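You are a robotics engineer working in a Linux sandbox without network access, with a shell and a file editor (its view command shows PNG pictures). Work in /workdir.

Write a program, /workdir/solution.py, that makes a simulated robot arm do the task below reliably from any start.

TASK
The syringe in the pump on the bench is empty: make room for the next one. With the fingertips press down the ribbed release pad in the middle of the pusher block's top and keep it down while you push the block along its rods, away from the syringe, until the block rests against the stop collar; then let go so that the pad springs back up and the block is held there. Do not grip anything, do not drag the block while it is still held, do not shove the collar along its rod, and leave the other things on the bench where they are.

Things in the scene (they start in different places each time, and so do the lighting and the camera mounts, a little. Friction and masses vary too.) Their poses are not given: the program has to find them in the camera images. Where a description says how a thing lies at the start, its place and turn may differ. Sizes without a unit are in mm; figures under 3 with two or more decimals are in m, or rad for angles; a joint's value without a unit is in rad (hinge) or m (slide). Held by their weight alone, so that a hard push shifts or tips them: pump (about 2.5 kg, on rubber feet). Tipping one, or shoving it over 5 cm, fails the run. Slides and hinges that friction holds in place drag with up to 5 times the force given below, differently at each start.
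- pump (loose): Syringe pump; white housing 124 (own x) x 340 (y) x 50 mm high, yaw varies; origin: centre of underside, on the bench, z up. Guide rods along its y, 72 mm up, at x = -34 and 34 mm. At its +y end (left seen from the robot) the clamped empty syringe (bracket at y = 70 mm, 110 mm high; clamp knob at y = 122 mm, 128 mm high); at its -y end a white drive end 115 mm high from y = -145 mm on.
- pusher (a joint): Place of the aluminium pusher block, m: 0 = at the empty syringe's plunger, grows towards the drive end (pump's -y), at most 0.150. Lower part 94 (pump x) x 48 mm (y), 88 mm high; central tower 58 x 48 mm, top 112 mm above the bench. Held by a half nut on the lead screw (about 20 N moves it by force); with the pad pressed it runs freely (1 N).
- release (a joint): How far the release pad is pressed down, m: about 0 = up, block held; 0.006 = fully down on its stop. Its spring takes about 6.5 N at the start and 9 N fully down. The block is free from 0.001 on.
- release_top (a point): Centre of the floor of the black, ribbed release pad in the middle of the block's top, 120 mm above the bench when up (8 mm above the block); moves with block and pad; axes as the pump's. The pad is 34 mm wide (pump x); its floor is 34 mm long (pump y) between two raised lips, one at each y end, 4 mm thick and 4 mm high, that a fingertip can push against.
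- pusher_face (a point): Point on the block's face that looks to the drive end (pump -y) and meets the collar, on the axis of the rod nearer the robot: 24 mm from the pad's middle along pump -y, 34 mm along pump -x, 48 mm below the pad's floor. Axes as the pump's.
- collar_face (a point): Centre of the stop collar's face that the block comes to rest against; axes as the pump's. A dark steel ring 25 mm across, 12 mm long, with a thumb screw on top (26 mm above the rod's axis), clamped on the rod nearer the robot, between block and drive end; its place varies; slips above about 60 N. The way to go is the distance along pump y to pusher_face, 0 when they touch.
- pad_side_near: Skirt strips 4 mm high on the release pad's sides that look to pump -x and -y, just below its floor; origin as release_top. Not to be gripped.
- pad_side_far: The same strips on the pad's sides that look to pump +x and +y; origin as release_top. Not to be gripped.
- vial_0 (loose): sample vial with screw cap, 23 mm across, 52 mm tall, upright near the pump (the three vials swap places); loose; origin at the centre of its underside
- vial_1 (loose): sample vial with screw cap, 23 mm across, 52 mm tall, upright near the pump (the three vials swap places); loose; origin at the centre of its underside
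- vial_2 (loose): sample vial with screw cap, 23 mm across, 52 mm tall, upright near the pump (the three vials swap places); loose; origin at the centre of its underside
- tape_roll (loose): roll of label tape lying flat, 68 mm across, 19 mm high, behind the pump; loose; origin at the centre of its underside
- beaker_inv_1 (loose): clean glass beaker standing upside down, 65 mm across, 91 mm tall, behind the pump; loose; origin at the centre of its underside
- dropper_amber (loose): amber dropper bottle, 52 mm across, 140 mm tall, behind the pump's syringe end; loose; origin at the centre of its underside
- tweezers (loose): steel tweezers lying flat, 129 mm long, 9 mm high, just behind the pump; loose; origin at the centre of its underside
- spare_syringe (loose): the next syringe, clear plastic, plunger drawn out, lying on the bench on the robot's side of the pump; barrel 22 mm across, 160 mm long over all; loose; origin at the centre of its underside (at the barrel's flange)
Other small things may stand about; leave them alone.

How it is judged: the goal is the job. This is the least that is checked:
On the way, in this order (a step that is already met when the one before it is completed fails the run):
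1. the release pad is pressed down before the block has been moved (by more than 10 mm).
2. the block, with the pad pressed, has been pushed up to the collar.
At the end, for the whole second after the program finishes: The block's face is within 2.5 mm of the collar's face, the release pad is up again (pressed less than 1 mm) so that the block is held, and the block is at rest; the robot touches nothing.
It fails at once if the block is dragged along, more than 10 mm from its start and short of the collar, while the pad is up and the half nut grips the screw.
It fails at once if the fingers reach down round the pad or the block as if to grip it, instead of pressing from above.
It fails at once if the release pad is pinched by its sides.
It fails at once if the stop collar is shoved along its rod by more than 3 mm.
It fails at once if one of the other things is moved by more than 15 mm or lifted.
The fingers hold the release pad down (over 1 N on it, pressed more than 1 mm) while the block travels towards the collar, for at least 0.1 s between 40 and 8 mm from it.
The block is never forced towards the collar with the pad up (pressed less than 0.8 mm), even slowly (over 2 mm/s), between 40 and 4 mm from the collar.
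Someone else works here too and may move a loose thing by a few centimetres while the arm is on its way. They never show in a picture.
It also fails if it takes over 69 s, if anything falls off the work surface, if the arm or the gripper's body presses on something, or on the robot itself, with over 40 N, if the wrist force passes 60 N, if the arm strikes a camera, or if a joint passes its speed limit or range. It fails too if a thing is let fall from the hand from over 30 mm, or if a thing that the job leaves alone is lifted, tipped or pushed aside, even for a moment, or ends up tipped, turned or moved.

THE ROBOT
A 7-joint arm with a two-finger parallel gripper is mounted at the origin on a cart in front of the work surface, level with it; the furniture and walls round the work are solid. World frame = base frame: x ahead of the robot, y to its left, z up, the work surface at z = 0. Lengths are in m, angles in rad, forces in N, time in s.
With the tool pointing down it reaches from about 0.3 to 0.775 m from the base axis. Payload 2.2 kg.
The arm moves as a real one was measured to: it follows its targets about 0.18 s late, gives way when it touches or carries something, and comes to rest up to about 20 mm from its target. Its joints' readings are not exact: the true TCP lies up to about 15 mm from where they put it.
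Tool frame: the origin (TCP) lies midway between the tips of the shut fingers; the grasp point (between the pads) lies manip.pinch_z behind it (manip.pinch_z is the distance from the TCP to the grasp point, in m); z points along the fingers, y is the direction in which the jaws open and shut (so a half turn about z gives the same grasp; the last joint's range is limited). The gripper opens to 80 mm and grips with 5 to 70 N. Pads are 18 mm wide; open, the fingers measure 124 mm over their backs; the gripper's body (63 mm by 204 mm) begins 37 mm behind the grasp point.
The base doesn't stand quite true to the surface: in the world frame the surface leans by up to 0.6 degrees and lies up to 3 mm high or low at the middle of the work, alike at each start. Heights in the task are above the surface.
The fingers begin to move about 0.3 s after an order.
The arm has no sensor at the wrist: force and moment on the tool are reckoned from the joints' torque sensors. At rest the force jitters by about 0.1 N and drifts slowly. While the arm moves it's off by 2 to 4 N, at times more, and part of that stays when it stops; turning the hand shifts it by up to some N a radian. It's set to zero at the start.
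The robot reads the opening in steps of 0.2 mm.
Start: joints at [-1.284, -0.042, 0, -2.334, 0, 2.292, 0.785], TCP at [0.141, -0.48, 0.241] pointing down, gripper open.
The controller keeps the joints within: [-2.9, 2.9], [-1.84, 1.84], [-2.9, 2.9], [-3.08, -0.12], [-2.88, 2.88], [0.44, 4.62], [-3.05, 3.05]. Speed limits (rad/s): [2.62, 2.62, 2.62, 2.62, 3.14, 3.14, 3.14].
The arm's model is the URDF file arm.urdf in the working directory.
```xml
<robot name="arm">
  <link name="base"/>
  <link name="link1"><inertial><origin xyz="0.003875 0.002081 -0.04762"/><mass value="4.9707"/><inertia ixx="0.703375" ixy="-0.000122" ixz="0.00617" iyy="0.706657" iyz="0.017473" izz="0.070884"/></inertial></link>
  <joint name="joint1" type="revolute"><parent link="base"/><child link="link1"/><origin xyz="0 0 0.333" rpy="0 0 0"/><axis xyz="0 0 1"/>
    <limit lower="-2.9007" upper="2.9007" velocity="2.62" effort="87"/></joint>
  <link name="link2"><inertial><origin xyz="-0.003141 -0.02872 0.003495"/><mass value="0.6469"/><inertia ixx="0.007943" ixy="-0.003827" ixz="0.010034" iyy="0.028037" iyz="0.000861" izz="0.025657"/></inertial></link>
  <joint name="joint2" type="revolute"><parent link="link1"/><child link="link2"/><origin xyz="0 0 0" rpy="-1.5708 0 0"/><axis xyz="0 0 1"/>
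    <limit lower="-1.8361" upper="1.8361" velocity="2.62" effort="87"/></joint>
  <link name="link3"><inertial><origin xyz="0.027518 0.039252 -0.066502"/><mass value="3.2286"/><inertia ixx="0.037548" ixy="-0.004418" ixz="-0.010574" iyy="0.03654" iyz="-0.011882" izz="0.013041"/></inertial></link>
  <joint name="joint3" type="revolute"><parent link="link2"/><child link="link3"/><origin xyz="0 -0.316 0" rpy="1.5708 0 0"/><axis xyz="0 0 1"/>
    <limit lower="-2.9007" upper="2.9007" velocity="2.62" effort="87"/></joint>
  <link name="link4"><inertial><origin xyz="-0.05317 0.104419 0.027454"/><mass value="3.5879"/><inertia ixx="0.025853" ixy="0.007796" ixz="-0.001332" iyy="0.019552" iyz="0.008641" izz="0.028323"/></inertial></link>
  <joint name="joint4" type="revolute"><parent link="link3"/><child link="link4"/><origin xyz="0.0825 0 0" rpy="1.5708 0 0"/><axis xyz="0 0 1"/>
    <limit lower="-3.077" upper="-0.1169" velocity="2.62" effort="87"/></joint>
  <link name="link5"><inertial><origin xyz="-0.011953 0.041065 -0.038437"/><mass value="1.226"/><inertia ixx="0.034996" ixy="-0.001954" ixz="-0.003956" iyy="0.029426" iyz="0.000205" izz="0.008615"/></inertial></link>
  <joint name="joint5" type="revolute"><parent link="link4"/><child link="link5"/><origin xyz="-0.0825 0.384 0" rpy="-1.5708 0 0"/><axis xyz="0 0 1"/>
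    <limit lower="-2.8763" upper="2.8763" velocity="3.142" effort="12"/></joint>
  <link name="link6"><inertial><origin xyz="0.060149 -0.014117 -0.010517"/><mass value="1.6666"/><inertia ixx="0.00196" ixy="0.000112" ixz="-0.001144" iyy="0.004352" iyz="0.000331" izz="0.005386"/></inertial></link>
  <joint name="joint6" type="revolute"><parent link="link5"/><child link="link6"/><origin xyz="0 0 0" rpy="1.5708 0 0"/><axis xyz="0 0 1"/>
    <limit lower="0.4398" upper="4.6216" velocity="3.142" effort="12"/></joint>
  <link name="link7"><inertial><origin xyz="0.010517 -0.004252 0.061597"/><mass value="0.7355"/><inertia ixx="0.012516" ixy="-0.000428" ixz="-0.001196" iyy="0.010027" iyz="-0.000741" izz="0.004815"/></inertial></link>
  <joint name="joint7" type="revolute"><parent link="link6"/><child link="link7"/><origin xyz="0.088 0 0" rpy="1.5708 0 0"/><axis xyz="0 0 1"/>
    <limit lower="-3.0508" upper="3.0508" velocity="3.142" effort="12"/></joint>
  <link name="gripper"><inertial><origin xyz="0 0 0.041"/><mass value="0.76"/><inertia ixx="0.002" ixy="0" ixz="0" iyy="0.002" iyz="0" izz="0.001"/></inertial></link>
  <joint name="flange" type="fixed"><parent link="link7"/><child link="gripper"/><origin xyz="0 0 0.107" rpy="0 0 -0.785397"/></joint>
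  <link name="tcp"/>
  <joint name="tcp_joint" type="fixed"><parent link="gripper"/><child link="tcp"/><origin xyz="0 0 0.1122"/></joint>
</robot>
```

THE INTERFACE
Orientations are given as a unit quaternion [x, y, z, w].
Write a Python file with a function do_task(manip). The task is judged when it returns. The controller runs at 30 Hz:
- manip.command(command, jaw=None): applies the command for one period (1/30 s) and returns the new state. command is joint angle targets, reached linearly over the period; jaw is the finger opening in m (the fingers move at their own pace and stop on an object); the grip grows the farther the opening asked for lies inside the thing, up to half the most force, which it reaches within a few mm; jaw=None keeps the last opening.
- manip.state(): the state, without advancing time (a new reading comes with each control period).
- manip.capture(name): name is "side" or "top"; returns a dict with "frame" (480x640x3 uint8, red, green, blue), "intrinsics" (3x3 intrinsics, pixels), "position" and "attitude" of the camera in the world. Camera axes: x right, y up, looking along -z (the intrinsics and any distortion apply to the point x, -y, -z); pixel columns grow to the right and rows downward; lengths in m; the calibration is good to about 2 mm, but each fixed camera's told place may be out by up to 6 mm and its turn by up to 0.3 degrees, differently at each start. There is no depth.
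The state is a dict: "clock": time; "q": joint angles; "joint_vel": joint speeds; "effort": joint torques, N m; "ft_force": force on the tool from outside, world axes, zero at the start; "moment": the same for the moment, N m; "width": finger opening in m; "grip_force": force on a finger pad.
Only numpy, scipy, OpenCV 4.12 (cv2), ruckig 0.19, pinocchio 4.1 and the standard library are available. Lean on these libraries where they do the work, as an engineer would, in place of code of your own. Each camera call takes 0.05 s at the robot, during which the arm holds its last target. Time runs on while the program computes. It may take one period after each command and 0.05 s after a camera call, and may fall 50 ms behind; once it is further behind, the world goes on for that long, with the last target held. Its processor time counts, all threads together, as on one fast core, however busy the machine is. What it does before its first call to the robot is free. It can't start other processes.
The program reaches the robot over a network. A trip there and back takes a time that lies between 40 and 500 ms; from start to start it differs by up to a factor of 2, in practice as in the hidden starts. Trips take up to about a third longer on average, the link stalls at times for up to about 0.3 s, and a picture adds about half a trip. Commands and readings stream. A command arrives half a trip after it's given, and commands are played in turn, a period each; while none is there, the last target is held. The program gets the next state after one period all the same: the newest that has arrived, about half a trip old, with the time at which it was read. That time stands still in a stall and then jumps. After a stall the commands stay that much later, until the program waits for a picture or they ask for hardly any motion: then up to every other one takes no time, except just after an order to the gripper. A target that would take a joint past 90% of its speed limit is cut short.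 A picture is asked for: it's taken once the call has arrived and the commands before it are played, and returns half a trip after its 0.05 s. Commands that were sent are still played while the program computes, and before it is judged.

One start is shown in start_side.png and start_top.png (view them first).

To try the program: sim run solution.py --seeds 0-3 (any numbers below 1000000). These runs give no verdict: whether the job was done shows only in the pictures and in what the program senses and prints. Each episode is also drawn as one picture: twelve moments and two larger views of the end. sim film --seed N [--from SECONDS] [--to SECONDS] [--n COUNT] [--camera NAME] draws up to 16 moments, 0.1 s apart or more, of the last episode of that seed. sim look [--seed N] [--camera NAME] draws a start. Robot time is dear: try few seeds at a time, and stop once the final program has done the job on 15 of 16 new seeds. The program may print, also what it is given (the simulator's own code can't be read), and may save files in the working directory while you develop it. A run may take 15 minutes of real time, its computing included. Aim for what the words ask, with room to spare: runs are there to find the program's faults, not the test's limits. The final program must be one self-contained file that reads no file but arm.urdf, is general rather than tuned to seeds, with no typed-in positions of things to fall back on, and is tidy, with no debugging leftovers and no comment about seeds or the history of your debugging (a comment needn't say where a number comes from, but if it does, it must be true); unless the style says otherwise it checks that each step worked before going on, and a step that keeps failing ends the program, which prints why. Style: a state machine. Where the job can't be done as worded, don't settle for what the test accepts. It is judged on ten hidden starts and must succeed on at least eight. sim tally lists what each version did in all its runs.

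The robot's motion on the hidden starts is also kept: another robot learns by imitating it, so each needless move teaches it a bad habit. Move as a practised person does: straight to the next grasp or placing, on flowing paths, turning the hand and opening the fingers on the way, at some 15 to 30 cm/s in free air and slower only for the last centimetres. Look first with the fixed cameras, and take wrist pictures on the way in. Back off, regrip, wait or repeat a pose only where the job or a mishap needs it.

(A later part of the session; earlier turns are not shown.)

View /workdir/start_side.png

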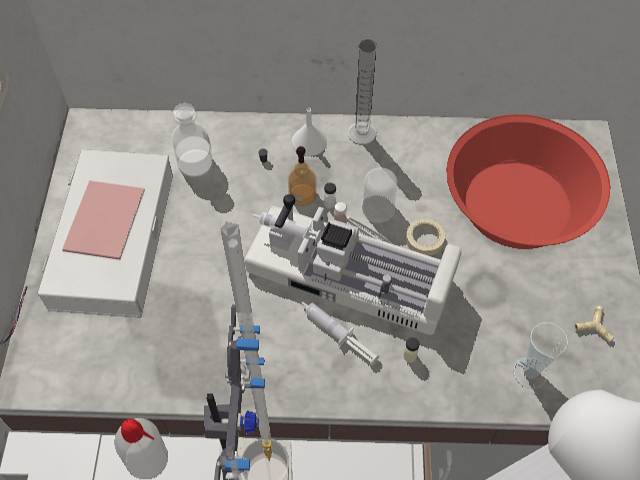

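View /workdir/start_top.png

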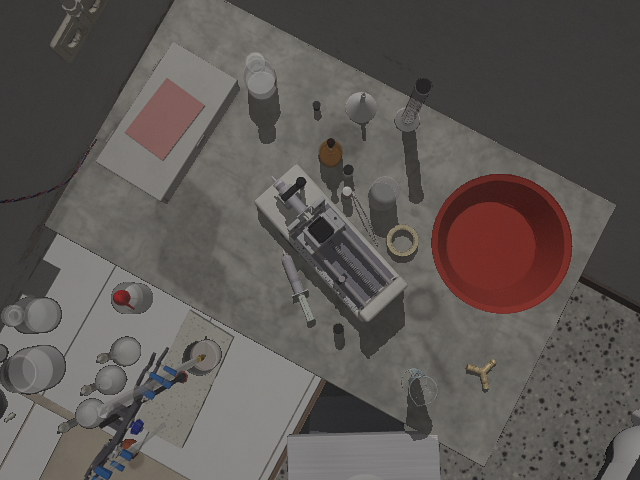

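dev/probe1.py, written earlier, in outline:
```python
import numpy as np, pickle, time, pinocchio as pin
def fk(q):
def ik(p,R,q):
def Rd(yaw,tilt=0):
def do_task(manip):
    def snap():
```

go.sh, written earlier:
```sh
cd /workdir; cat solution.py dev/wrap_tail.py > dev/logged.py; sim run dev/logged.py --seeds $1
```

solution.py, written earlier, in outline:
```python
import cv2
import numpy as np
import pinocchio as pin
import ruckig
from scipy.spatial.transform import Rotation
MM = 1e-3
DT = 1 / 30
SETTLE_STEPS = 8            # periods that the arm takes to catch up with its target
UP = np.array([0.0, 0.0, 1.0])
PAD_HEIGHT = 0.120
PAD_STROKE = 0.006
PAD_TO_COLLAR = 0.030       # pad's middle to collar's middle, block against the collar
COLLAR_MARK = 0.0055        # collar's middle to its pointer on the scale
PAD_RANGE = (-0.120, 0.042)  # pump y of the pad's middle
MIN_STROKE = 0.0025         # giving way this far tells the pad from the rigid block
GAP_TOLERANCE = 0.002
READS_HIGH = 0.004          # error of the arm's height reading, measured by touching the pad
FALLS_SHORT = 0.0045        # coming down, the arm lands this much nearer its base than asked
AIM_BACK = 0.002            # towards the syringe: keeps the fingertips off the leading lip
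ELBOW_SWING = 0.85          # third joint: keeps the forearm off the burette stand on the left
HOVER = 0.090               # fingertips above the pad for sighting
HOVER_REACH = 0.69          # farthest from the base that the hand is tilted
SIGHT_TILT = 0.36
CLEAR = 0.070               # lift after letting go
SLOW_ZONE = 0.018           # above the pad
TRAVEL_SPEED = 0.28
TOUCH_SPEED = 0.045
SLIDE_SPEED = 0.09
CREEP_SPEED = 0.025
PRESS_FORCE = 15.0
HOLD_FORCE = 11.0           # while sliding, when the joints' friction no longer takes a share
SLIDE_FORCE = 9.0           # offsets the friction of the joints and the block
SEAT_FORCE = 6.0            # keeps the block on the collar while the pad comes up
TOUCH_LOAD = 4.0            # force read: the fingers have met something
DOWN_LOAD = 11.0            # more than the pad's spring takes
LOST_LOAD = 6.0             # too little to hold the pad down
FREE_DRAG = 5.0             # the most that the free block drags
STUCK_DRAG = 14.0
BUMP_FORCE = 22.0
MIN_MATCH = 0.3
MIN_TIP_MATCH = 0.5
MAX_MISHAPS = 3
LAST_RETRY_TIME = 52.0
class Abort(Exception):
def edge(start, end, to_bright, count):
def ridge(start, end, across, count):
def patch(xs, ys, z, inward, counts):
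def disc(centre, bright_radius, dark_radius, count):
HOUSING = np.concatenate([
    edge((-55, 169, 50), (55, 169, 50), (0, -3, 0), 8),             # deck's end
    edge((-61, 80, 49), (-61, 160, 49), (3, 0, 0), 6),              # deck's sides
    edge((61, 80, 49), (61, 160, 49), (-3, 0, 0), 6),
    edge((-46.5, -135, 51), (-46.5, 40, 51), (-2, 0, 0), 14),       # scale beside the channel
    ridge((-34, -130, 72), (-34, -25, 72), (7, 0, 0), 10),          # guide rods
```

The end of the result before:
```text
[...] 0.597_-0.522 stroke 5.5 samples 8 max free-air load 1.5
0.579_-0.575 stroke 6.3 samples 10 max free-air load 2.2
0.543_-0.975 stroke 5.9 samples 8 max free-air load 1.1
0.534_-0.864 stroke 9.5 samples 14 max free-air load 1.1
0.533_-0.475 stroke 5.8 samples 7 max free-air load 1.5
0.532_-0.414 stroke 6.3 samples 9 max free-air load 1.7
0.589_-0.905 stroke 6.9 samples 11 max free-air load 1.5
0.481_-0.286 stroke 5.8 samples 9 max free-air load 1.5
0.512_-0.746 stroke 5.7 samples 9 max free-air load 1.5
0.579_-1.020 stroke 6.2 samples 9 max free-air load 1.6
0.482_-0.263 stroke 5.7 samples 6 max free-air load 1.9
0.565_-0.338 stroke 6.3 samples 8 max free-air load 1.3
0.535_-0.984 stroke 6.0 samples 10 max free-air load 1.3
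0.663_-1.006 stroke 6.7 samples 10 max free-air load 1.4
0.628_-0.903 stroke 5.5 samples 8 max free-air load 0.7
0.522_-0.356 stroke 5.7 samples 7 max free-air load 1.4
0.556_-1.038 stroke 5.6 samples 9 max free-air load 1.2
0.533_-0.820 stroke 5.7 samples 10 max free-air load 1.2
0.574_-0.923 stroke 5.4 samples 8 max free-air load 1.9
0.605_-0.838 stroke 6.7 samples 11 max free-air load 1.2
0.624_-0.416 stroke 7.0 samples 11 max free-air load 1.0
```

```bash
cd /workdir; mv data/run_* data/old/
for d in 31 45; do cat solution.py dev/wrap_tail.py > dev/f_miss$d.py; cat >> dev/f_miss$d.py <<E
_s=Job.sight
def sight(self):
    r=_s(self)
    if not self.mishaps: self.reading_error=self.reading_error+.0$d*np.array([np.cos(self.yaw),np.sin(self.yaw),0])
    return r
Job.sight=sight
E
done
(sim run dev/f_miss31.py --seeds 21 & sim run dev/f_miss45.py --seeds 23 & wait) | grep -v -e '^1 run' -e printed
python - <<'E'
import sys,pickle,glob; sys.path.insert(0,'.')
from solution import *
d=pickle.load(open(sorted(glob.glob('data/grab*'))[3],'rb'))
class Stub:
    def __init__(s,blank=False,bump=False): s.q=np.array([-1.284,-.042,0,-2.334,0,2.292,.785]); s.t=0; s.blank=blank; s.bump=bump
    def state(s): return dict(clock=s.t,q=s.q,ft_force=np.array([30.*(s.bump and s.t>2),0,0]),width=0.)
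    def command(s,q,jaw=None): s.q=q.copy(); s.t+=1/30; return s.state()
    def capture(s,n):
        s.t+=.4; return {**d[n],'frame':np.random.randint(90,110,(480,640,3)).astype(np.uint8)} if s.blank else d[n]
for k in (dict(blank=True),dict(bump=True),{}): print('--',k); do_task(Stub(**k))
E
```

```text
seed 21: ran (21.27 s, 0.41 s of it while the program computed)
  peaks (forces smoothed over 0.04 s; joint_speed as a share of its limit): {'wrist_N': 21.16, 'joint_speed': 0.37}
    look 0.75; approach 4.67; sight 5.12; press 8.69; release 10.23; Trying again: the fingers did not feel the pad go down.
    check 10.68; approach 11.96; sight 12.43; press 15.07; slide 17.87; release 19.40; Done: the block is seen 0.3 mm from the collar.
    check 19.85; 
    id 0.560_-0.974
seed 23: ran (21.42 s, 0.38 s of it while the program computed)
  peaks (forces smoothed over 0.04 s; joint_speed as a share of its limit): {'wrist_N': 20.25, 'joint_speed': 0.43}
    look 1.04; approach 4.93; sight 5.56; press 8.32; release 9.86; Trying again: the fingers did not feel the pad go down.
    check 10.48; approach 11.76; sight 12.37; press 15.12; slide 17.78; release 19.32; Done: the block is seen 0.3 mm from the collar.
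    check 19.94; 
    id 0.654_-0.957
seed 21 drawn, picture: /workdir/pics/film_36_21.png
seed 23 drawn, picture: /workdir/pics/film_35_23.png
-- {'blank': True}
Trying again: the pump was not found.
Trying again: the pump was not found.
Trying again: the pump was not found.
Stopped: the pump was not found.
-- {'bump': True}
Stopped: the arm ran into something.
-- {}
Trying again: the fingers did not feel the pad go down.
Trying again: the camera does not show both pad and fingertips.
Trying again: the camera does not show both pad and fingertips.
Stopped: the camera does not show both pad and fingertips.
```

```bash
cd /workdir; cat solution.py; awk 'length>100' solution.py
```

```text
"""Run a syringe pump's pusher block back to its stop collar.

States: LOOK -> APPROACH -> SIGHT -> PRESS -> SLIDE -> RELEASE -> CHECK.

The pump is found by fitting a model of its edges to the pictures. Above the pad the hand is
tilted so that the side camera sees fingertips and pad together, which cancels the errors of the
camera's mount and of the joints' readings. The arm's own softness sets the contact forces.
"""
import cv2
import numpy as np
import pinocchio as pin
import ruckig
from scipy.spatial.transform import Rotation

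MM = 1e-3
DT = 1 / 30
SETTLE_STEPS = 8            # periods that the arm takes to catch up with its target
UP = np.array([0.0, 0.0, 1.0])

PAD_HEIGHT = 0.120
PAD_STROKE = 0.006
PAD_TO_COLLAR = 0.030       # pad's middle to collar's middle, block against the collar
COLLAR_MARK = 0.0055        # collar's middle to its pointer on the scale
PAD_RANGE = (-0.120, 0.042)  # pump y of the pad's middle
MIN_STROKE = 0.0025         # giving way this far tells the pad from the rigid block
GAP_TOLERANCE = 0.002

READS_HIGH = 0.004          # error of the arm's height reading, measured by touching the pad
FALLS_SHORT = 0.0045        # coming down, the arm lands this much nearer its base than asked
AIM_BACK = 0.002            # towards the syringe: keeps the fingertips off the leading lip
ELBOW_SWING = 0.85          # third joint: keeps the forearm off the burette stand on the left
HOVER = 0.090               # fingertips above the pad for sighting
HOVER_REACH = 0.69          # farthest from the base that the hand is tilted
SIGHT_TILT = 0.36
CLEAR = 0.070               # lift after letting go
SLOW_ZONE = 0.018           # above the pad

TRAVEL_SPEED = 0.28
TOUCH_SPEED = 0.045
SLIDE_SPEED = 0.09
CREEP_SPEED = 0.025

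PRESS_FORCE = 15.0
HOLD_FORCE = 11.0           # while sliding, when the joints' friction no longer takes a share
SLIDE_FORCE = 9.0           # offsets the friction of the joints and the block
SEAT_FORCE = 6.0            # keeps the block on the collar while the pad comes up
TOUCH_LOAD = 4.0            # force read: the fingers have met something
DOWN_LOAD = 11.0            # more than the pad's spring takes
LOST_LOAD = 6.0             # too little to hold the pad down
FREE_DRAG = 5.0             # the most that the free block drags
STUCK_DRAG = 14.0
BUMP_FORCE = 22.0

MIN_MATCH = 0.3
MIN_TIP_MATCH = 0.5
MAX_MISHAPS = 3
LAST_RETRY_TIME = 52.0


class Abort(Exception):
    """The job cannot go on."""


# ---------------------------------------------------------------------------------------------
# Appearance models. A model is an array (n, 2, 3) of probes: pairs of points of which the first
# should look brighter than the second. They are written in mm and kept in m.

def edge(start, end, to_bright, count):
    """Probes across a straight edge."""
    points = np.linspace(start, end, count)
    return np.stack([points + to_bright, points - np.array(to_bright)], axis=1) * MM


def ridge(start, end, across, count):
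    """Probes on a bright line and to both sides of it."""
    points = np.linspace(start, end, count)
    return np.concatenate([np.stack([points, points + side * np.array(across)], axis=1)
                           for side in (1, -1)]) * MM


def patch(xs, ys, z, inward, counts):
    """Probes round a level rectangle: bright if `inward` is positive, dark if negative."""
    (x0, x1), (y0, y1), (nx, ny) = xs, ys, counts
    return np.concatenate([edge((x0 + 3, y0, z), (x1 - 3, y0, z), (0, inward, 0), nx),
                           edge((x0 + 3, y1, z), (x1 - 3, y1, z), (0, -inward, 0), nx),
                           edge((x0, y0 + 3, z), (x0, y1 - 3, z), (inward, 0, 0), ny),
                           edge((x1, y0 + 3, z), (x1, y1 - 3, z), (-inward, 0, 0), ny)])


def disc(centre, bright_radius, dark_radius, count):
    """Probes round a level disc."""
    angles = np.arange(count) * 2 * np.pi / count
    rays = np.stack([np.cos(angles), np.sin(angles), 0 * angles], axis=1)
    return (np.stack([rays * bright_radius, rays * dark_radius], axis=1) + centre) * MM


HOUSING = np.concatenate([
    edge((-55, 169, 50), (55, 169, 50), (0, -3, 0), 8),             # deck's end
    edge((-61, 80, 49), (-61, 160, 49), (3, 0, 0), 6),              # deck's sides
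    edge((61, 80, 49), (61, 160, 49), (-3, 0, 0), 6),
    edge((-46.5, -135, 51), (-46.5, 40, 51), (-2, 0, 0), 14),       # scale beside the channel
    ridge((-34, -130, 72), (-34, -25, 72), (7, 0, 0), 10),          # guide rods
    ridge((34, -130, 72), (34, -25, 72), (7, 0, 0), 10),
    patch((-55, 55), (-167.5, -145), 114, 2.5, (10, 3)),            # drive end
    patch((-16, 40), (116.5, 129), 118, -2, (8, 1)),                # clamp lever
    ridge((-45, 70, 110), (-20, 70, 110), (0, 7, 0), 3),            # bracket
    ridge((45, 70, 110), (20, 70, 110), (0, 7, 0), 3)])
FRONT_PANEL = np.concatenate([
    edge((-62, 36, 39), (-62, 80, 39), (0, 0, 6), 6),               # display
    edge((-62, 36, 17), (-62, 80, 17), (0, 0, -6), 6),
    edge((-62, 84, 24), (-62, 84, 32), (0, 4, 0), 2),
    edge((-62, -69, 25), (-62, -133, 25), (0, 2, 0), 9)])           # vents
# The block's models have their origin at pump y = the pad's middle, the collar's at its middle.
PAD = patch((-18, 18), (-21.5, 21.5), 120, -2, (8, 8))
SHOULDER = np.concatenate([
    edge((-45, -24, 88), (-31, -24, 88), (0, 2, 0), 4),
    edge((-45, 24, 88), (-31, 24, 88), (0, -2, 0), 4),
    edge((-47, -20, 88), (-47, 20, 88), (2.5, 0, 0), 4),
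    disc((-39, 0, 88), 5, 1, 8)])                                   # screw
BLOCK = np.concatenate([PAD, SHOULDER])
COLLAR = np.concatenate([
    disc((-34, 0, 98), 4.5, 8.5, 12),                               # thumb screw
    edge((-45, 6, 78), (-41, 6, 82), (0, 3, 0), 4),                 # ring
    edge((-45, -6, 78), (-41, -6, 82), (0, -3, 0), 4)])
POINTER = ridge((-49, 0, 55), (-49, 0, 63), (0, 3, 0), 4)[:, ::-1]  # dark, on block and collar
# Tool frame: the shut fingers' dark rubber tips between their light shanks.
FINGERTIPS = np.concatenate(
    [edge((-8.5, 8.3 * s, -15), (-8.5, 8.3 * s, -2), (0, 2 * s, 0), 6) for s in (1, -1)]
    + [edge((-6, 8.1 * s, -17), (6, 8.1 * s, -17), (0, 2 * s, 0), 4) for s in (1, -1)]
    + [edge((-8.5, -6, 0), (-8.5, 6, 0), (0, 0, 2.5), 5),
       edge((8.5, -5, -17), (8.5, 5, -17), (3, 0, 0), 4)])


# ---------------------------------------------------------------------------------------------
# Vision. A pump's pose is (x, y, yaw).

class View:
    """One picture and its camera."""

    def __init__(self, shot):
        self.origin = np.asarray(shot["position"], float)
        axes = Rotation.from_quat(shot["attitude"]).as_matrix() @ np.diag([1.0, -1.0, -1.0])
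        self.to_pixel = np.asarray(shot["intrinsics"], float) @ axes.T
        grey = shot["frame"].astype(np.float32).mean(axis=2)
        self.level = np.log(cv2.GaussianBlur(grey, (0, 0), 0.6) + 8)

    def project(self, points):
        pixels = (points - self.origin) @ self.to_pixel.T
        return pixels[..., :2] / pixels[..., 2:]

    def at_height(self, pixel, z):
        ray = np.linalg.solve(self.to_pixel, [*pixel, 1.0])
        return self.origin + ray * (z - self.origin[2]) / ray[2]

    def sample(self, pixels):
        grid = pixels.astype(np.float32).reshape(len(pixels), -1, 2)
        levels = cv2.remap(self.level, grid, None, cv2.INTER_LINEAR,
                           borderMode=cv2.BORDER_REPLICATE)
        return levels.reshape(pixels.shape[:-1])

    def match(self, pixels):
        """Score, -1 to 1, for each of several projections (k, n, 2, 2) of a model."""
        levels = self.sample(pixels)
        return np.tanh((levels[..., 0] - levels[..., 1]) / 0.35).mean(axis=-1)

    def best_shift(self, probes, reach, step):
        """The shift in pixels that best lays world probes on the picture, and its score."""
        span = np.arange(-reach, reach + step / 2, step)
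        shifts = np.stack(np.meshgrid(span, span), axis=-1).reshape(-1, 2).astype(np.float32)
        scores = self.match(self.project(probes).astype(np.float32) + shifts[:, None, None])
        return shifts[scores.argmax()], scores.max()


def place(model, poses):
    """World probes (k, n, 2, 3) of a pump-frame model at each of k poses."""
    px, py, yaw = np.atleast_2d(poses).T[..., None, None]
    x, y, z = np.moveaxis(model, -1, 0)
    cos, sin = np.cos(yaw), np.sin(yaw)
    return np.stack(np.broadcast_arrays(px + cos * x - sin * y, py + sin * x + cos * y, z), -1)


def along(pose, y):
    """The pose or poses moved by y along the pump's own y."""
    return pose + np.multiply.outer(y, [-np.sin(pose[2]), np.cos(pose[2]), 0.0])


def pump_model(pad_y, with_front):
    parts = [HOUSING, BLOCK + [0, pad_y, 0]] + ([FRONT_PANEL] if with_front else [])
    return np.concatenate(parts)


def polish(view, model, pose):
    """Climb to the nearest best pose; returns it and its score."""
    moves = np.stack(np.meshgrid(*[[-1.0, 0.0, 1.0]] * 3), axis=-1).reshape(-1, 3)
    for size in (2, 2, 1, 1, 1, 0.5, 0.5, 0.25):
        poses = pose + moves * size * [MM, MM, 0.006]
        scores = view.match(view.project(place(model, poses)))
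        pose = poses[scores.argmax()]
    return pose, scores.max()


def track_pump(view, model, guess, reach, turn):
    """The best pose within `reach` pixels and `turn` rad of a guess, and its score."""
    found = []
    for yaw in guess[2] + np.arange(-turn, turn + 0.01, 0.05):
        shift, score = view.best_shift(place(model[::2], [*guess[:2], yaw])[0], reach, 1.5)
        middle = view.project(np.array([*guess[:2], 0.08]))
        found.append((score, (*view.at_height(middle + shift, 0.08)[:2], yaw)))
    fits = [polish(view, model, np.array(pose)) for _, pose in sorted(found)[-2:]]
    return max(fits, key=lambda fit: fit[1])


def scan(view, model, pose, ys):
    """Scores of a part at each of several places along the pump's y."""
    return view.match(view.project(place(model, along(pose, ys))))


def locate(view, model, pose, low, high):
    """Pump y of a part between two bounds, and its score."""
    ys = np.arange(low, high, 0.25 * MM)
    scores = scan(view, model, pose, ys)
    return ys[scores.argmax()], scores.max()


def find_pump(top):
    """Pose, pad's pump y and score, from the top view alone: try the darkest pad-sized spots."""
    cell = 2 * MM
    plane = np.stack(np.meshgrid(np.arange(0.2, 0.85, cell), np.arange(-0.5, 0.5, cell),
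                                 [PAD_HEIGHT], indexing="ij"), axis=-1)[:, :, 0]
    radius = np.hypot(*np.mgrid[-14:15, -14:15]) * cell
    spot, ring = radius < 0.016, (radius > 0.022) & (radius < 0.028)
    darkness = cv2.filter2D(top.sample(top.project(plane)), -1,
                            ring / ring.sum() - spot / spot.sum())
    peaks = darkness == cv2.dilate(darkness, np.ones((15, 15)))
    spots = plane[peaks][np.argsort(-darkness[peaks])[:10]]

    poses = np.array([(x, y, yaw) for x, y, _ in spots for yaw in np.arange(-np.pi, np.pi, 0.04)])
    rough = (pump_model(0.02, False) - [0, 0.02, 0])[::2]
    poses = poses[np.argsort(-top.match(top.project(place(rough, poses))))[:40]]
    pad_ys = np.arange(*PAD_RANGE, 2 * MM)
    scores = np.array([scan(top, HOUSING[::2], pose, -pad_ys) for pose in poses])
    i, j = np.unravel_index(scores.argmax(), scores.shape)

    pose, _ = polish(top, HOUSING, along(poses[i], -pad_ys[j]))
    pad_y, _ = locate(top, BLOCK, pose, pad_ys[j] - 8 * MM, pad_ys[j] + 8 * MM)
    pose, score = polish(top, pump_model(pad_y, False), pose)
    return pose, pad_y, score


def find_fingertips(view, position, rotation):
    """Where the camera sees the TCP, taken to be at the height read, and the match's score."""
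    probes = FINGERTIPS @ rotation.T
    for reach, step in ((20, 1.0), (1.5, 0.25)):
        shift, score = view.best_shift(probes + position, reach, step)
        position = view.at_height(view.project(position) + shift, position[2])
    return position, score


# ---------------------------------------------------------------------------------------------
# Motion

def profile(length, speed, acceleration, end_speed=0.0):
    """Distance covered at each control period of a jerk-limited move from rest."""
    plan = ruckig.InputParameter(1)
    plan.current_position, plan.target_position = [0.0], [length]
    plan.target_velocity = [end_speed]
    plan.max_velocity, plan.max_acceleration = [speed], [acceleration]
    plan.max_jerk = [5 * acceleration]
    path = ruckig.Trajectory(1)
    ruckig.Ruckig(1).calculate(plan, path)
    times = np.linspace(0, path.duration, int(np.ceil(path.duration / DT)) + 1)[1:]
    return np.array([path.at_time(t)[0][0] for t in times])


def ease(share):
    share = np.clip(share, 0.0, 1.0)
    return share * share * (3 - 2 * share)


def blend(start, end, share):
    """The rotation `share` of the way from one rotation to another."""
    return start @ pin.exp3(share * pin.log3(start.T @ end))


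def upright(yaw):
    """Fingers down, jaws along the y of a pump that stands at this yaw."""
    return pin.exp3(yaw * UP) @ np.diag([1.0, -1.0, -1.0])


class Arm:
    """Streams tool poses and forces as joint targets, and keeps the readings."""

    # The servo acts as springs on the joints and on the flange together.
    JOINT_STIFFNESS = np.array([42.0, 35.0, 50.0, 23.0, 28.0, 23.0, 8.0])
    FLANGE_STIFFNESS = np.array([390.0] * 3 + [17.0] * 3)
    FREE_JOINTS = [0, 1, 3, 4, 5, 6]    # the third joint is set on its own

    def __init__(self, manip):
        self.model = pin.buildModelFromUrdf("arm.urdf")
        self.data = self.model.createData()
        self.tcp, self.flange = self.model.getFrameId("tcp"), self.model.getFrameId("gripper")
        self.manip = manip
        self.times, self.positions, self.forces = [], [], []
        self.read(manip.state())
        self.q = np.array(manip.state()["q"], float)
        self.goal_position, self.goal_rotation = self.position, self.rotation
        self.goal_force = np.zeros(3)

    def pose_at(self, q):
        pin.framesForwardKinematics(self.model, self.data, q)
        frame = self.data.oMf[self.tcp]
        return frame.translation.copy(), frame.rotation.copy()

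    def jacobian(self, frame):
        return pin.computeFrameJacobian(self.model, self.data, self.q, frame,
                                        pin.LOCAL_WORLD_ALIGNED)

    def read(self, state):
        self.position, self.rotation = self.pose_at(np.asarray(state["q"], float))
        self.force, self.width = np.asarray(state["ft_force"], float), state["width"]
        if not self.times or state["clock"] > self.times[-1]:
            self.times.append(state["clock"])
            self.positions.append(self.position)
            self.forces.append(self.force)

    def step(self, position, rotation, force=(0.0, 0.0, 0.0)):
        """One period, fingers shut: be at this pose and exert this force there."""
        self.goal_position, self.goal_rotation = position, rotation
        self.goal_force = np.asarray(force, float)
        for _ in range(3):
            here, facing = self.pose_at(self.q)
            error = np.concatenate([position - here, pin.log3(rotation @ facing.T)])
            self.q[self.FREE_JOINTS] += np.linalg.solve(
                self.jacobian(self.tcp)[:, self.FREE_JOINTS], error)
        flange = self.jacobian(self.flange)
        stiffness = np.diag(self.JOINT_STIFFNESS) + flange.T * self.FLANGE_STIFFNESS @ flange
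        lead = np.linalg.solve(stiffness, self.jacobian(self.tcp)[:3].T @ self.goal_force)
        self.read(self.manip.command(self.q + lead, jaw=0.0))

    def move(self, position, rotation):
        """A straight move through free air, ending once the arm has caught up."""
        start, facing, swing = self.goal_position, self.goal_rotation, self.q[2]
        turn = np.linalg.norm(pin.log3(facing.T @ rotation))
        length = max(np.linalg.norm(position - start), 0.2 * turn, MM)

        def step_to(share):
            self.q[2] = swing + ease(share) * (ELBOW_SWING - swing)
            self.step(start + share * (position - start), blend(facing, rotation, ease(share)))

        shares = np.append(profile(length, TRAVEL_SPEED, 0.6) / length, np.ones(SETTLE_STEPS))
        for k, share in enumerate(shares):
            step_to(share)
            if np.linalg.norm(self.force) > BUMP_FORCE:
                for share_back in shares[k::-1][:30]:
                    step_to(share_back)
                raise Abort("the arm ran into something")

    def look(self, camera):
        view = View(self.manip.capture(camera))
        self.read(self.manip.state())
        return view

    def recent(self, seconds):
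        """Index of the reading taken at least this long before the newest."""
        return max(np.searchsorted(self.times, self.times[-1] - seconds, side="right") - 1, 0)

    def steady_force(self):
        return np.mean(self.forces[self.recent(0.08):], axis=0)

    def is_still(self, direction, seconds=0.15):
        return abs((self.position - self.positions[self.recent(seconds)]) @ direction) < 0.5 * MM


# ---------------------------------------------------------------------------------------------
# The job

class Job:
    """Each state is a method that returns the next state, or None when the job is done."""

    def __init__(self, manip):
        self.arm = Arm(manip)
        self.mishaps = 0
        self.pump = None            # pose as the side camera sees it
        self.yaw = None             # the pump's yaw by both cameras
        self.pad_y = None           # pad's and collar's middles, pump y
        self.collar_y = None
        self.camera = None          # the side camera's position
        self.sidestep = 0.0         # shift of the sighting pose, should the view be poor
        self.reading_error = READS_HIGH * UP    # TCP as read minus TCP as seen
        self.free_force = None      # force read with nothing touched
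        self.trouble = None         # what went wrong in the present attempt
        self.seated = False         # the block was felt to stop where the collar was seen

    def run(self):
        state = self.look
        while state:
            state = state()

    def retry(self, state, why):
        self.mishaps += 1
        if self.mishaps > MAX_MISHAPS or self.arm.times[-1] > LAST_RETRY_TIME:
            raise Abort(why)
        print(f"Trying again: {why}.")
        return state

    def pad(self):
        """The pad's floor, in the arm's readings."""
        return np.array([*along(self.pump, self.pad_y)[:2], PAD_HEIGHT]) + self.reading_error

    def way(self):
        """Direction in which the block has to go."""
        return np.array([np.sin(self.yaw), -np.cos(self.yaw), 0.0])

    def gap(self):
        return self.pad_y - self.collar_y - PAD_TO_COLLAR

    def load(self):
        """Force of the pump on the fingers."""
        return self.arm.steady_force() - self.free_force

    def stroke(self, first):
        """How far the fingers have sunk under load, by the readings from `first` on."""
        heights = np.array(self.arm.positions[first:])[:, 2] - self.arm.position[2]
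        loads = np.array(self.arm.forces[first:])[:, 2] - self.free_force[2]
        return heights[(loads > TOUCH_LOAD) & (heights < 2 * PAD_STROKE)].max(initial=0.0)

    def follow(self, pose, pad_y):
        """Take over a new sight of the pump and its block."""
        if np.linalg.norm((pose - self.pump) * [1, 1, 0.15]) > 4 * MM:
            print("The pump has been moved.")
            self.yaw += pose[2] - self.pump[2]
        self.pump, self.pad_y = pose, pad_y

    def look(self):
        """Find the pump, its pad and its collar."""
        top, side = self.arm.look("top"), self.arm.look("side")
        pose, self.pad_y, top_score = find_pump(top)
        self.pump, side_score = track_pump(side, pump_model(self.pad_y, True), pose, 18, 0.0)
        if min(top_score, side_score) < MIN_MATCH:
            return self.retry(self.look, "the pump was not found")
        self.yaw = (2 * pose[2] + self.pump[2]) / 3
        self.camera = side.origin

        ys = np.arange(-0.138, self.pad_y - PAD_TO_COLLAR + 5 * MM, 0.25 * MM)
        scores = (scan(top, COLLAR, pose, ys) + scan(side, COLLAR, self.pump, ys)) / 2
        if scores.max() < MIN_MATCH:
            return self.retry(self.look, "the collar was not found")
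        self.collar_y = ys[scores.argmax()]
        return self.approach

    def approach(self):
        """Go above the pad, shutting the fingers and leaning the hand away from the camera."""
        hover = self.pad() + HOVER * UP + self.sidestep * self.way()
        hover[:2] *= min(1.0, HOVER_REACH / np.hypot(*hover[:2]))
        axis = np.cross(UP, hover - self.camera)
        lean = pin.exp3(SIGHT_TILT * axis / np.linalg.norm(axis))
        self.arm.move(hover, lean @ upright(self.yaw))
        return self.sight

    def sight(self):
        """See the fingertips and the pump, which may have been moved, in one picture."""
        arm = self.arm
        side = arm.look("side")
        if arm.width > 3 * MM:
            return self.retry(self.approach, "the fingers are not shut")
        pose, pump_score = track_pump(side, pump_model(self.pad_y, True), self.pump, 42, 0.2)
        pad_y, pad_score = locate(side, BLOCK, pose, *PAD_RANGE)
        tips, tip_score = find_fingertips(side, arm.position - READS_HIGH * UP, arm.rotation)
        if min(pump_score, pad_score) < MIN_MATCH or tip_score < MIN_TIP_MATCH:
            self.sidestep += 0.025
            return self.retry(self.approach, "the camera does not show both pad and fingertips")
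        self.follow(pose, pad_y)
        self.reading_error = arm.position - tips
        return self.press

    def press(self):
        """Come down on the pad, righting the hand on the way, and press it to its stop."""
        arm, rotation = self.arm, upright(self.yaw)
        start, facing, first = arm.goal_position, arm.goal_rotation, len(arm.times) - 1
        spot = self.pad() - AIM_BACK * self.way()
        spot[:2] *= 1 + FALLS_SHORT / np.hypot(*spot[:2])
        self.trouble, self.seated = None, False

        above = spot + SLOW_ZONE * UP
        drops = profile(start[2] - above[2], 0.15, 0.25, TOUCH_SPEED)
        for k, drop in enumerate(drops, 1):
            share = ease(k / (0.75 * len(drops)))
            position = start + share * (above - start)
            position[2] = start[2] - drop
            arm.step(position, blend(facing, rotation, share))
        for drop in np.arange(TOUCH_SPEED * DT, SLOW_ZONE + PAD_STROKE, TOUCH_SPEED * DT):
            arm.step(above - drop * UP, rotation)
        self.free_force = np.median(arm.forces[first:], axis=0)

        position = spot - PAD_STROKE * UP
        for k in range(1, 90):
            arm.step(position, rotation, -min(k * DT / 0.5, 1.0) * PRESS_FORCE * UP)
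            firm = self.load()[2] > DOWN_LOAD
            if firm and arm.is_still(UP) and self.stroke(first) > MIN_STROKE:
                return self.slide
            if arm.position[2] < spot[2] - 0.022 or (firm and k * DT > 1.8):
                break
            if k * DT > 1.1 and not firm:
                position = position - 0.012 * DT * UP
        self.trouble = "the fingers did not feel the pad go down"
        return self.release

    def slide(self):
        """Keep the pad down and run the block along its rods until it stops."""
        arm, way, gap = self.arm, self.way(), self.gap()
        origin, start, rotation = arm.position, arm.goal_position, arm.goal_rotation
        run = profile(max(gap - 0.010, 0.005), SLIDE_SPEED, 0.15, CREEP_SPEED)
        creep = np.arange(run[-1], max(gap, 0.0) + 0.035, CREEP_SPEED * DT)[1:]
        drags = [FREE_DRAG]
        for k, distance in enumerate(np.concatenate([run, creep, np.full(20, creep[-1])]), 1):
            share = ease(k * DT / 0.4)
            force = share * (SLIDE_FORCE * way - HOLD_FORCE * UP) - (1 - share) * PRESS_FORCE * UP
            arm.step(start + share * (origin - start) + distance * way, rotation, force)

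            drag, to_go = -self.load() @ way, gap - (arm.position - origin) @ way
            if self.load()[2] < LOST_LOAD or abs(arm.position[2] - origin[2]) > 0.008:
                self.trouble = "the fingers lost the pad"
                break
            if not arm.is_still(way):
                drags.append(drag)
            elif to_go < 0.008 and drag > np.median(drags) + 3.0:
                self.seated = abs(to_go) < 0.006
                break
            elif drag > STUCK_DRAG:
                self.trouble = "the block stuck short of the collar"
                break
        return self.release

    def release(self):
        """Ease off, leaning the block on the collar until the pad is up, and lift away."""
        arm = self.arm
        start, rotation, force = arm.goal_position, arm.goal_rotation, arm.goal_force
        rest = arm.position
        lean = (0.0 if self.trouble else SEAT_FORCE) * self.way()
        lifts = np.concatenate([np.zeros(8), profile(CLEAR, 0.18, 0.5),
                                np.full(SETTLE_STEPS, CLEAR)])
        for k, lift in enumerate(lifts, 1):
            share = ease(k * DT / 0.45)
            arm.step(start + share * (rest - start) + lift * UP, rotation,
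                     (1 - share) * force + share * (1 - ease(lift / CLEAR)) * lean)
        return self.check

    def check(self):
        """Make sure that the hand is clear, and read the gap off the pump's two pointers."""
        side = self.arm.look("side")
        if self.arm.position[2] < self.pad()[2] + 0.02:
            raise Abort("the hand did not come clear of the pad")
        pose = self.pump
        if not self.seated:
            pose, _ = track_pump(side, np.concatenate([HOUSING, FRONT_PANEL]), pose, 42, 0.2)
        pad_y, block_score = locate(side, SHOULDER, pose, *PAD_RANGE)
        (block_mark, score_a), (collar_mark, score_b) = (
            locate(side, POINTER, pose, y - 4 * MM, y + 4 * MM)
            for y in (pad_y, self.collar_y + COLLAR_MARK))

        if min(block_score, score_a, score_b) > MIN_MATCH:
            self.follow(pose, pad_y)
            gap = block_mark - collar_mark + COLLAR_MARK - PAD_TO_COLLAR
            if gap < GAP_TOLERANCE:
                print(f"Done: the block is seen {gap / MM:.1f} mm from the collar.")
                return None
        elif self.seated:
            print("Done: the block was felt to stop at the collar; the camera cannot confirm it.")
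            return None
        return self.retry(self.approach, self.trouble or "the block is not at the collar")


def do_task(manip):
    try:
        Job(manip).run()
    except Abort as reason:
        print(f"Stopped: {reason}.")
```

```bash
cd /workdir; python - <<'E'
s=open('solution.py').read()
def rep(a,b):
    global s
    assert s.count(a)==1,a
    s=s.replace(a,b)
rep("((20, 1.0), (1.5, 0.25))","((24, 1.0), (1.5, 0.25))")
rep("taken to be at the height read, and","taken to be at the height given, and")
rep("# The servo acts as springs on the joints and on the flange together.","# The servo is modelled as springs on the joints and on the flange together.")
rep("""    def is_still(self, direction, seconds=0.15):
        return abs((self.position - self.positions[self.recent(seconds)]) @ direction) < 0.5 * MM""","""    def is_still(self, direction):
        return abs((self.position - self.positions[self.recent(0.15)]) @ direction) < 0.5 * MM""")
rep("""        position = spot - PAD_STROKE * UP
        for k in range(1, 90):""","""        # Build up the force, and reach deeper if the pad lies lower than expected.
        position = spot - PAD_STROKE * UP
        for k in range(1, 90):""")
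rep("""        drags = [FREE_DRAG]
""","""        drags = [FREE_DRAG]         # readings on the move, against which the collar is felt
""")
open('solution.py','w').write(s)
import sys,pickle,glob; sys.path.insert(0,'dev'); sys.path.insert(0,'.')
from solution import *
from probe1 import fk
for f in glob.glob('data/run_*')+glob.glob('data/old/*'):
    log,pics,snaps=pickle.load(open(f,'rb'))
    for n,_,c,st in pics:
        if n!='sight': continue
        v=View(c); P,R=fk(st['q']); span=np.arange(-24,25.); sh=np.stack(np.meshgrid(span,span),-1).reshape(-1,2)
        sc=v.match(v.project(FINGERTIPS@R.T+P-READS_HIGH*UP)+sh[:,None,None]); b=sh[sc.argmax()]; far=np.linalg.norm(sh-b,axis=1)>6
        j=snaps[0][1]; print(f[-16:-4],b,'%.2f second %.2f'%(sc.max(),sc[far].max()),'pump %.2f'%track_pump(v,pump_model(j['pad_y'],True),j['pump'],42,.2)[1])
E
sim run solution.py --seeds 1000-1007
```

```text
0.654_-0.957 [-2.  7.] 0.89 second 0.43 pump 0.73
0.654_-0.957 [-2.  6.] 0.80 second 0.45 pump 0.73
0.560_-0.974 [ 2. 10.] 0.92 second 0.53 pump 0.59
0.560_-0.974 [ 2. 10.] 0.92 second 0.55 pump 0.61
0.579_-0.575 [-1.  4.] 0.95 second 0.58 pump 0.58
0.543_-0.975 [-8.  5.] 0.86 second 0.45 pump 0.75
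0.534_-0.864 [-4.  6.] 0.90 second 0.45 pump 0.63
0.533_-0.475 [-2.  4.] 0.93 second 0.58 pump 0.62
0.532_-0.414 [4. 3.] 0.87 second 0.39 pump 0.59
0.589_-0.905 [-4.  8.] 0.93 second 0.47 pump 0.72
0.481_-0.286 [2. 4.] 0.89 second 0.49 pump 0.59
0.512_-0.746 [-4.  4.] 0.96 second 0.45 pump 0.70
0.579_-1.020 [-6.  1.] 0.88 second 0.38 pump 0.63
0.482_-0.263 [-1.  3.] 0.96 second 0.45 pump 0.61
0.560_-0.974 [ 2. 10.] 0.92 second 0.53 pump 0.59
0.565_-0.338 [-3.  9.] 0.91 second 0.43 pump 0.58
0.535_-0.984 [-1.  7.] 0.90 second 0.36 pump 0.64
0.663_-1.006 [-2.  9.] 0.94 second 0.57 pump 0.68
0.628_-0.903 [-1.  5.] 0.95 second 0.40 pump 0.72
0.522_-0.356 [-2.  5.] 0.95 second 0.42 pump 0.68
0.556_-1.038 [-2. 13.] 0.66 second 0.34 pump 0.60
0.533_-0.820 [-2.  6.] 0.97 second 0.60 pump 0.67
0.574_-0.923 [-7.  9.] 0.79 second 0.29 pump 0.51
0.552_-0.493 [-2.  1.] 0.94 second 0.53 pump 0.68
0.605_-0.838 [0. 8.] 0.97 second 0.37 pump 0.61
0.597_-0.522 [-1.  7.] 0.87 second 0.57 pump 0.59
0.597_-0.522 [-1.  6.] 0.86 second 0.34 pump 0.41
0.624_-0.416 [-7. 10.] 0.88 second 0.43 pump 0.58
seed 1000: ran (13.15 s, 0.21 s of it while the program computed)
  peaks (forces smoothed over 0.04 s; joint_speed as a share of its limit): {'wrist_N': 21.6, 'joint_speed': 0.29}
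  printed:
    Done: the block is seen 0.5 mm from the collar.
seed 1001: ran (13.67 s, 0.18 s of it while the program computed)
  peaks (forces smoothed over 0.04 s; joint_speed as a share of its limit): {'wrist_N': 22.57, 'joint_speed': 0.28}
  printed:
    Done: the block is seen 0.3 mm from the collar.
seed 1002: ran (14.46 s, 0.19 s of it while the program computed)
  peaks (forces smoothed over 0.04 s; joint_speed as a share of its limit): {'wrist_N': 21.03, 'joint_speed': 0.38}
  printed:
    Done: the block is seen 0.5 mm from the collar.
seed 1003: ran (33.42 s, 0.5 s of it while the program computed)
  peaks (forces smoothed over 0.04 s; joint_speed as a share of its limit): {'wrist_N': 22.78, 'joint_speed': 0.38}
  printed:
    Trying again: the block is not at the collar.
    Trying again: the block is not at the collar.
    Trying again: the block is not at the collar.
    Stopped: the block is not at the collar.
seed 1004: ran (12.61 s, 0.17 s of it while the program computed)
  peaks (forces smoothed over 0.04 s; joint_speed as a share of its limit): {'wrist_N': 24.42, 'joint_speed': 0.26}
  printed:
    Done: the block is seen 1.3 mm from the collar.
seed 1005: ran (13.61 s, 0.2 s of it while the program computed)
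  peaks (forces smoothed over 0.04 s; joint_speed as a share of its limit): {'wrist_N': 24.43, 'joint_speed': 0.27}
  printed:
    Done: the block is seen 0.5 mm from the collar.
seed 1006: ran (12.72 s, 0.2 s of it while the program computed)
  peaks (forces smoothed over 0.04 s; joint_speed as a share of its limit): {'wrist_N': 20.81, 'joint_speed': 0.31}
  printed:
    Done: the block is seen 0.3 mm from the collar.
seed 1007: ran (13.05 s, 0.18 s of it while the program computed)
  peaks (forces smoothed over 0.04 s; joint_speed as a share of its limit): {'wrist_N': 23.04, 'joint_speed': 0.28}
  printed:
    Done: the block is seen 0.8 mm from the collar.
seed 1000 drawn, picture: /workdir/pics/film_44_1000.png
seed 1001 drawn, picture: /workdir/pics/film_44_1001.png
seed 1002 drawn, picture: /workdir/pics/film_44_1002.png
seed 1003 drawn, picture: /workdir/pics/film_44_1003.png
seed 1004 drawn, picture: /workdir/pics/film_44_1004.png
seed 1005 drawn, picture: /workdir/pics/film_44_1005.png
seed 1006 drawn, picture: /workdir/pics/film_44_1006.png
seed 1007 drawn, picture: /workdir/pics/film_44_1007.png
8 run
```

```bash
cd /workdir; mv data/run_* data/old/; sh dev/go.sh 1003; python dev/ana.py 1; python dev/ends.py 1; python - <<'E'
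import sys,pickle,glob; sys.path.insert(0,'.')
from solution import *
f=glob.glob('data/run_*')[0]; log,pics,snaps=pickle.load(open(f,'rb'))
for n,j in snaps: print(n,j['pump'].round(4),round(j['pad_y'],4),round(j['collar_y'],4),j['seated'],j['trouble'])
c=[p for p in pics if p[0]=='check'][0][2]; side=View(c); j=[d for n,d in snaps if n=='release'][0]; pose=j['pump']
pad_y, bs = locate(side, SHOULDER, pose, *PAD_RANGE); print(pad_y,bs,[locate(side, POINTER, pose, y - 4 * MM, y + 4 * MM) for y in (pad_y, j['collar_y'] + COLLAR_MARK)])
u=side.project(np.array([*along(pose,-.06)[:2],.07])).astype(int)
cv2.imwrite('/tmp/a.png',np.hstack([cv2.resize(x['frame'][u[1]-50:u[1]+60,u[0]-70:u[0]+70,::-1],None,fx=6,fy=6,interpolation=cv2.INTER_CUBIC) for x in (pics[1][2],c)]))
E
```

View /tmp/a.png

```text
seed 1003: ran (33.42 s, 0.52 s of it while the program computed)
  peaks (forces smoothed over 0.04 s; joint_speed as a share of its limit): {'wrist_N': 22.76, 'joint_speed': 0.38}
  printed:
    look 0.60; approach 4.50; sight 4.86; press 7.43; slide 9.67; release 11.20; Trying again: the block is not at the collar.
    check 11.56; approach 12.76; sight 13.12; press 15.68; slide 16.38; release 17.92; Trying again: the block is not at the collar.
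    check 18.27; approach 19.47; sight 19.82; press 22.40; slide 23.10; release 24.63; Trying again: the block is not at the collar.
    check 24.99; approach 26.19; sight 26.55; press 29.12; slide 30.05; release 31.58; ABORT the block is not at the collar
    
    id 0.586_-0.513
seed 1003 drawn, picture: /workdir/pics/film_45_1003.png
1 run
0.586_-0.513 r 0.63 err [11.  -5.6  4. ] touch [ -2.5 -88.9 125.5] down [ -2.6 -89.1 118.2] F [-3.7 -1.1 16.7] gap 90.0 went 0.8 Fz 15.4..22.1 drag 1.4 push 15.1 pull -2.3 seated True endgap 1.3 shift [0. 0. 0.] None
look [ 0.5865  0.1706 -0.5001] 0.0083 -0.1112 False None
approach [ 0.5865  0.1706 -0.5001] 0.0083 -0.1112 False None
sight [ 0.5865  0.1706 -0.5006] 0.0088 -0.1112 False None
press [ 0.5865  0.1706 -0.5006] 0.0088 -0.1112 False None
slide [ 0.5865  0.1706 -0.5006] 0.0088 -0.1112 True None
release [ 0.5865  0.1706 -0.5006] 0.0088 -0.1112 True None
check [ 0.5865  0.1706 -0.5006] -0.08 -0.1112 True None
approach [ 0.5865  0.1706 -0.5006] -0.08 -0.1112 True None
sight [ 0.5858  0.1702 -0.5101] -0.08 -0.1112 True None
press [ 0.5858  0.1702 -0.5101] -0.08 -0.1112 False None
slide [ 0.5858  0.1702 -0.5101] -0.08 -0.1112 True None
release [ 0.5858  0.1702 -0.5101] -0.08 -0.1112 True None
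check [ 0.5858  0.1702 -0.5101] -0.0797 -0.1112 True None
approach [ 0.5858  0.1702 -0.5101] -0.0797 -0.1112 True None
sight [ 0.5858  0.1699 -0.5116] -0.0797 -0.1112 True None
press [ 0.5858  0.1699 -0.5116] -0.0797 -0.1112 False None
slide [ 0.5858  0.1699 -0.5116] -0.0797 -0.1112 True None
release [ 0.5858  0.1699 -0.5116] -0.0797 -0.1112 True None
check [ 0.5858  0.1699 -0.5116] -0.0795 -0.1112 True None
approach [ 0.5858  0.1699 -0.5116] -0.0795 -0.1112 True None
sight [ 0.5858  0.1699 -0.5121] -0.0797 -0.1112 True None
press [ 0.5858  0.1699 -0.5121] -0.0797 -0.1112 False None
slide [ 0.5858  0.1699 -0.5121] -0.0797 -0.1112 True None
release [ 0.5858  0.1699 -0.5121] -0.0797 -0.1112 True None
-0.07999999999999996 0.7247678 [(np.float64(-0.08049999999999996), np.float32(0.4852482)), (np.float64(-0.10974999999999999), np.float32(0.5663898))]
```

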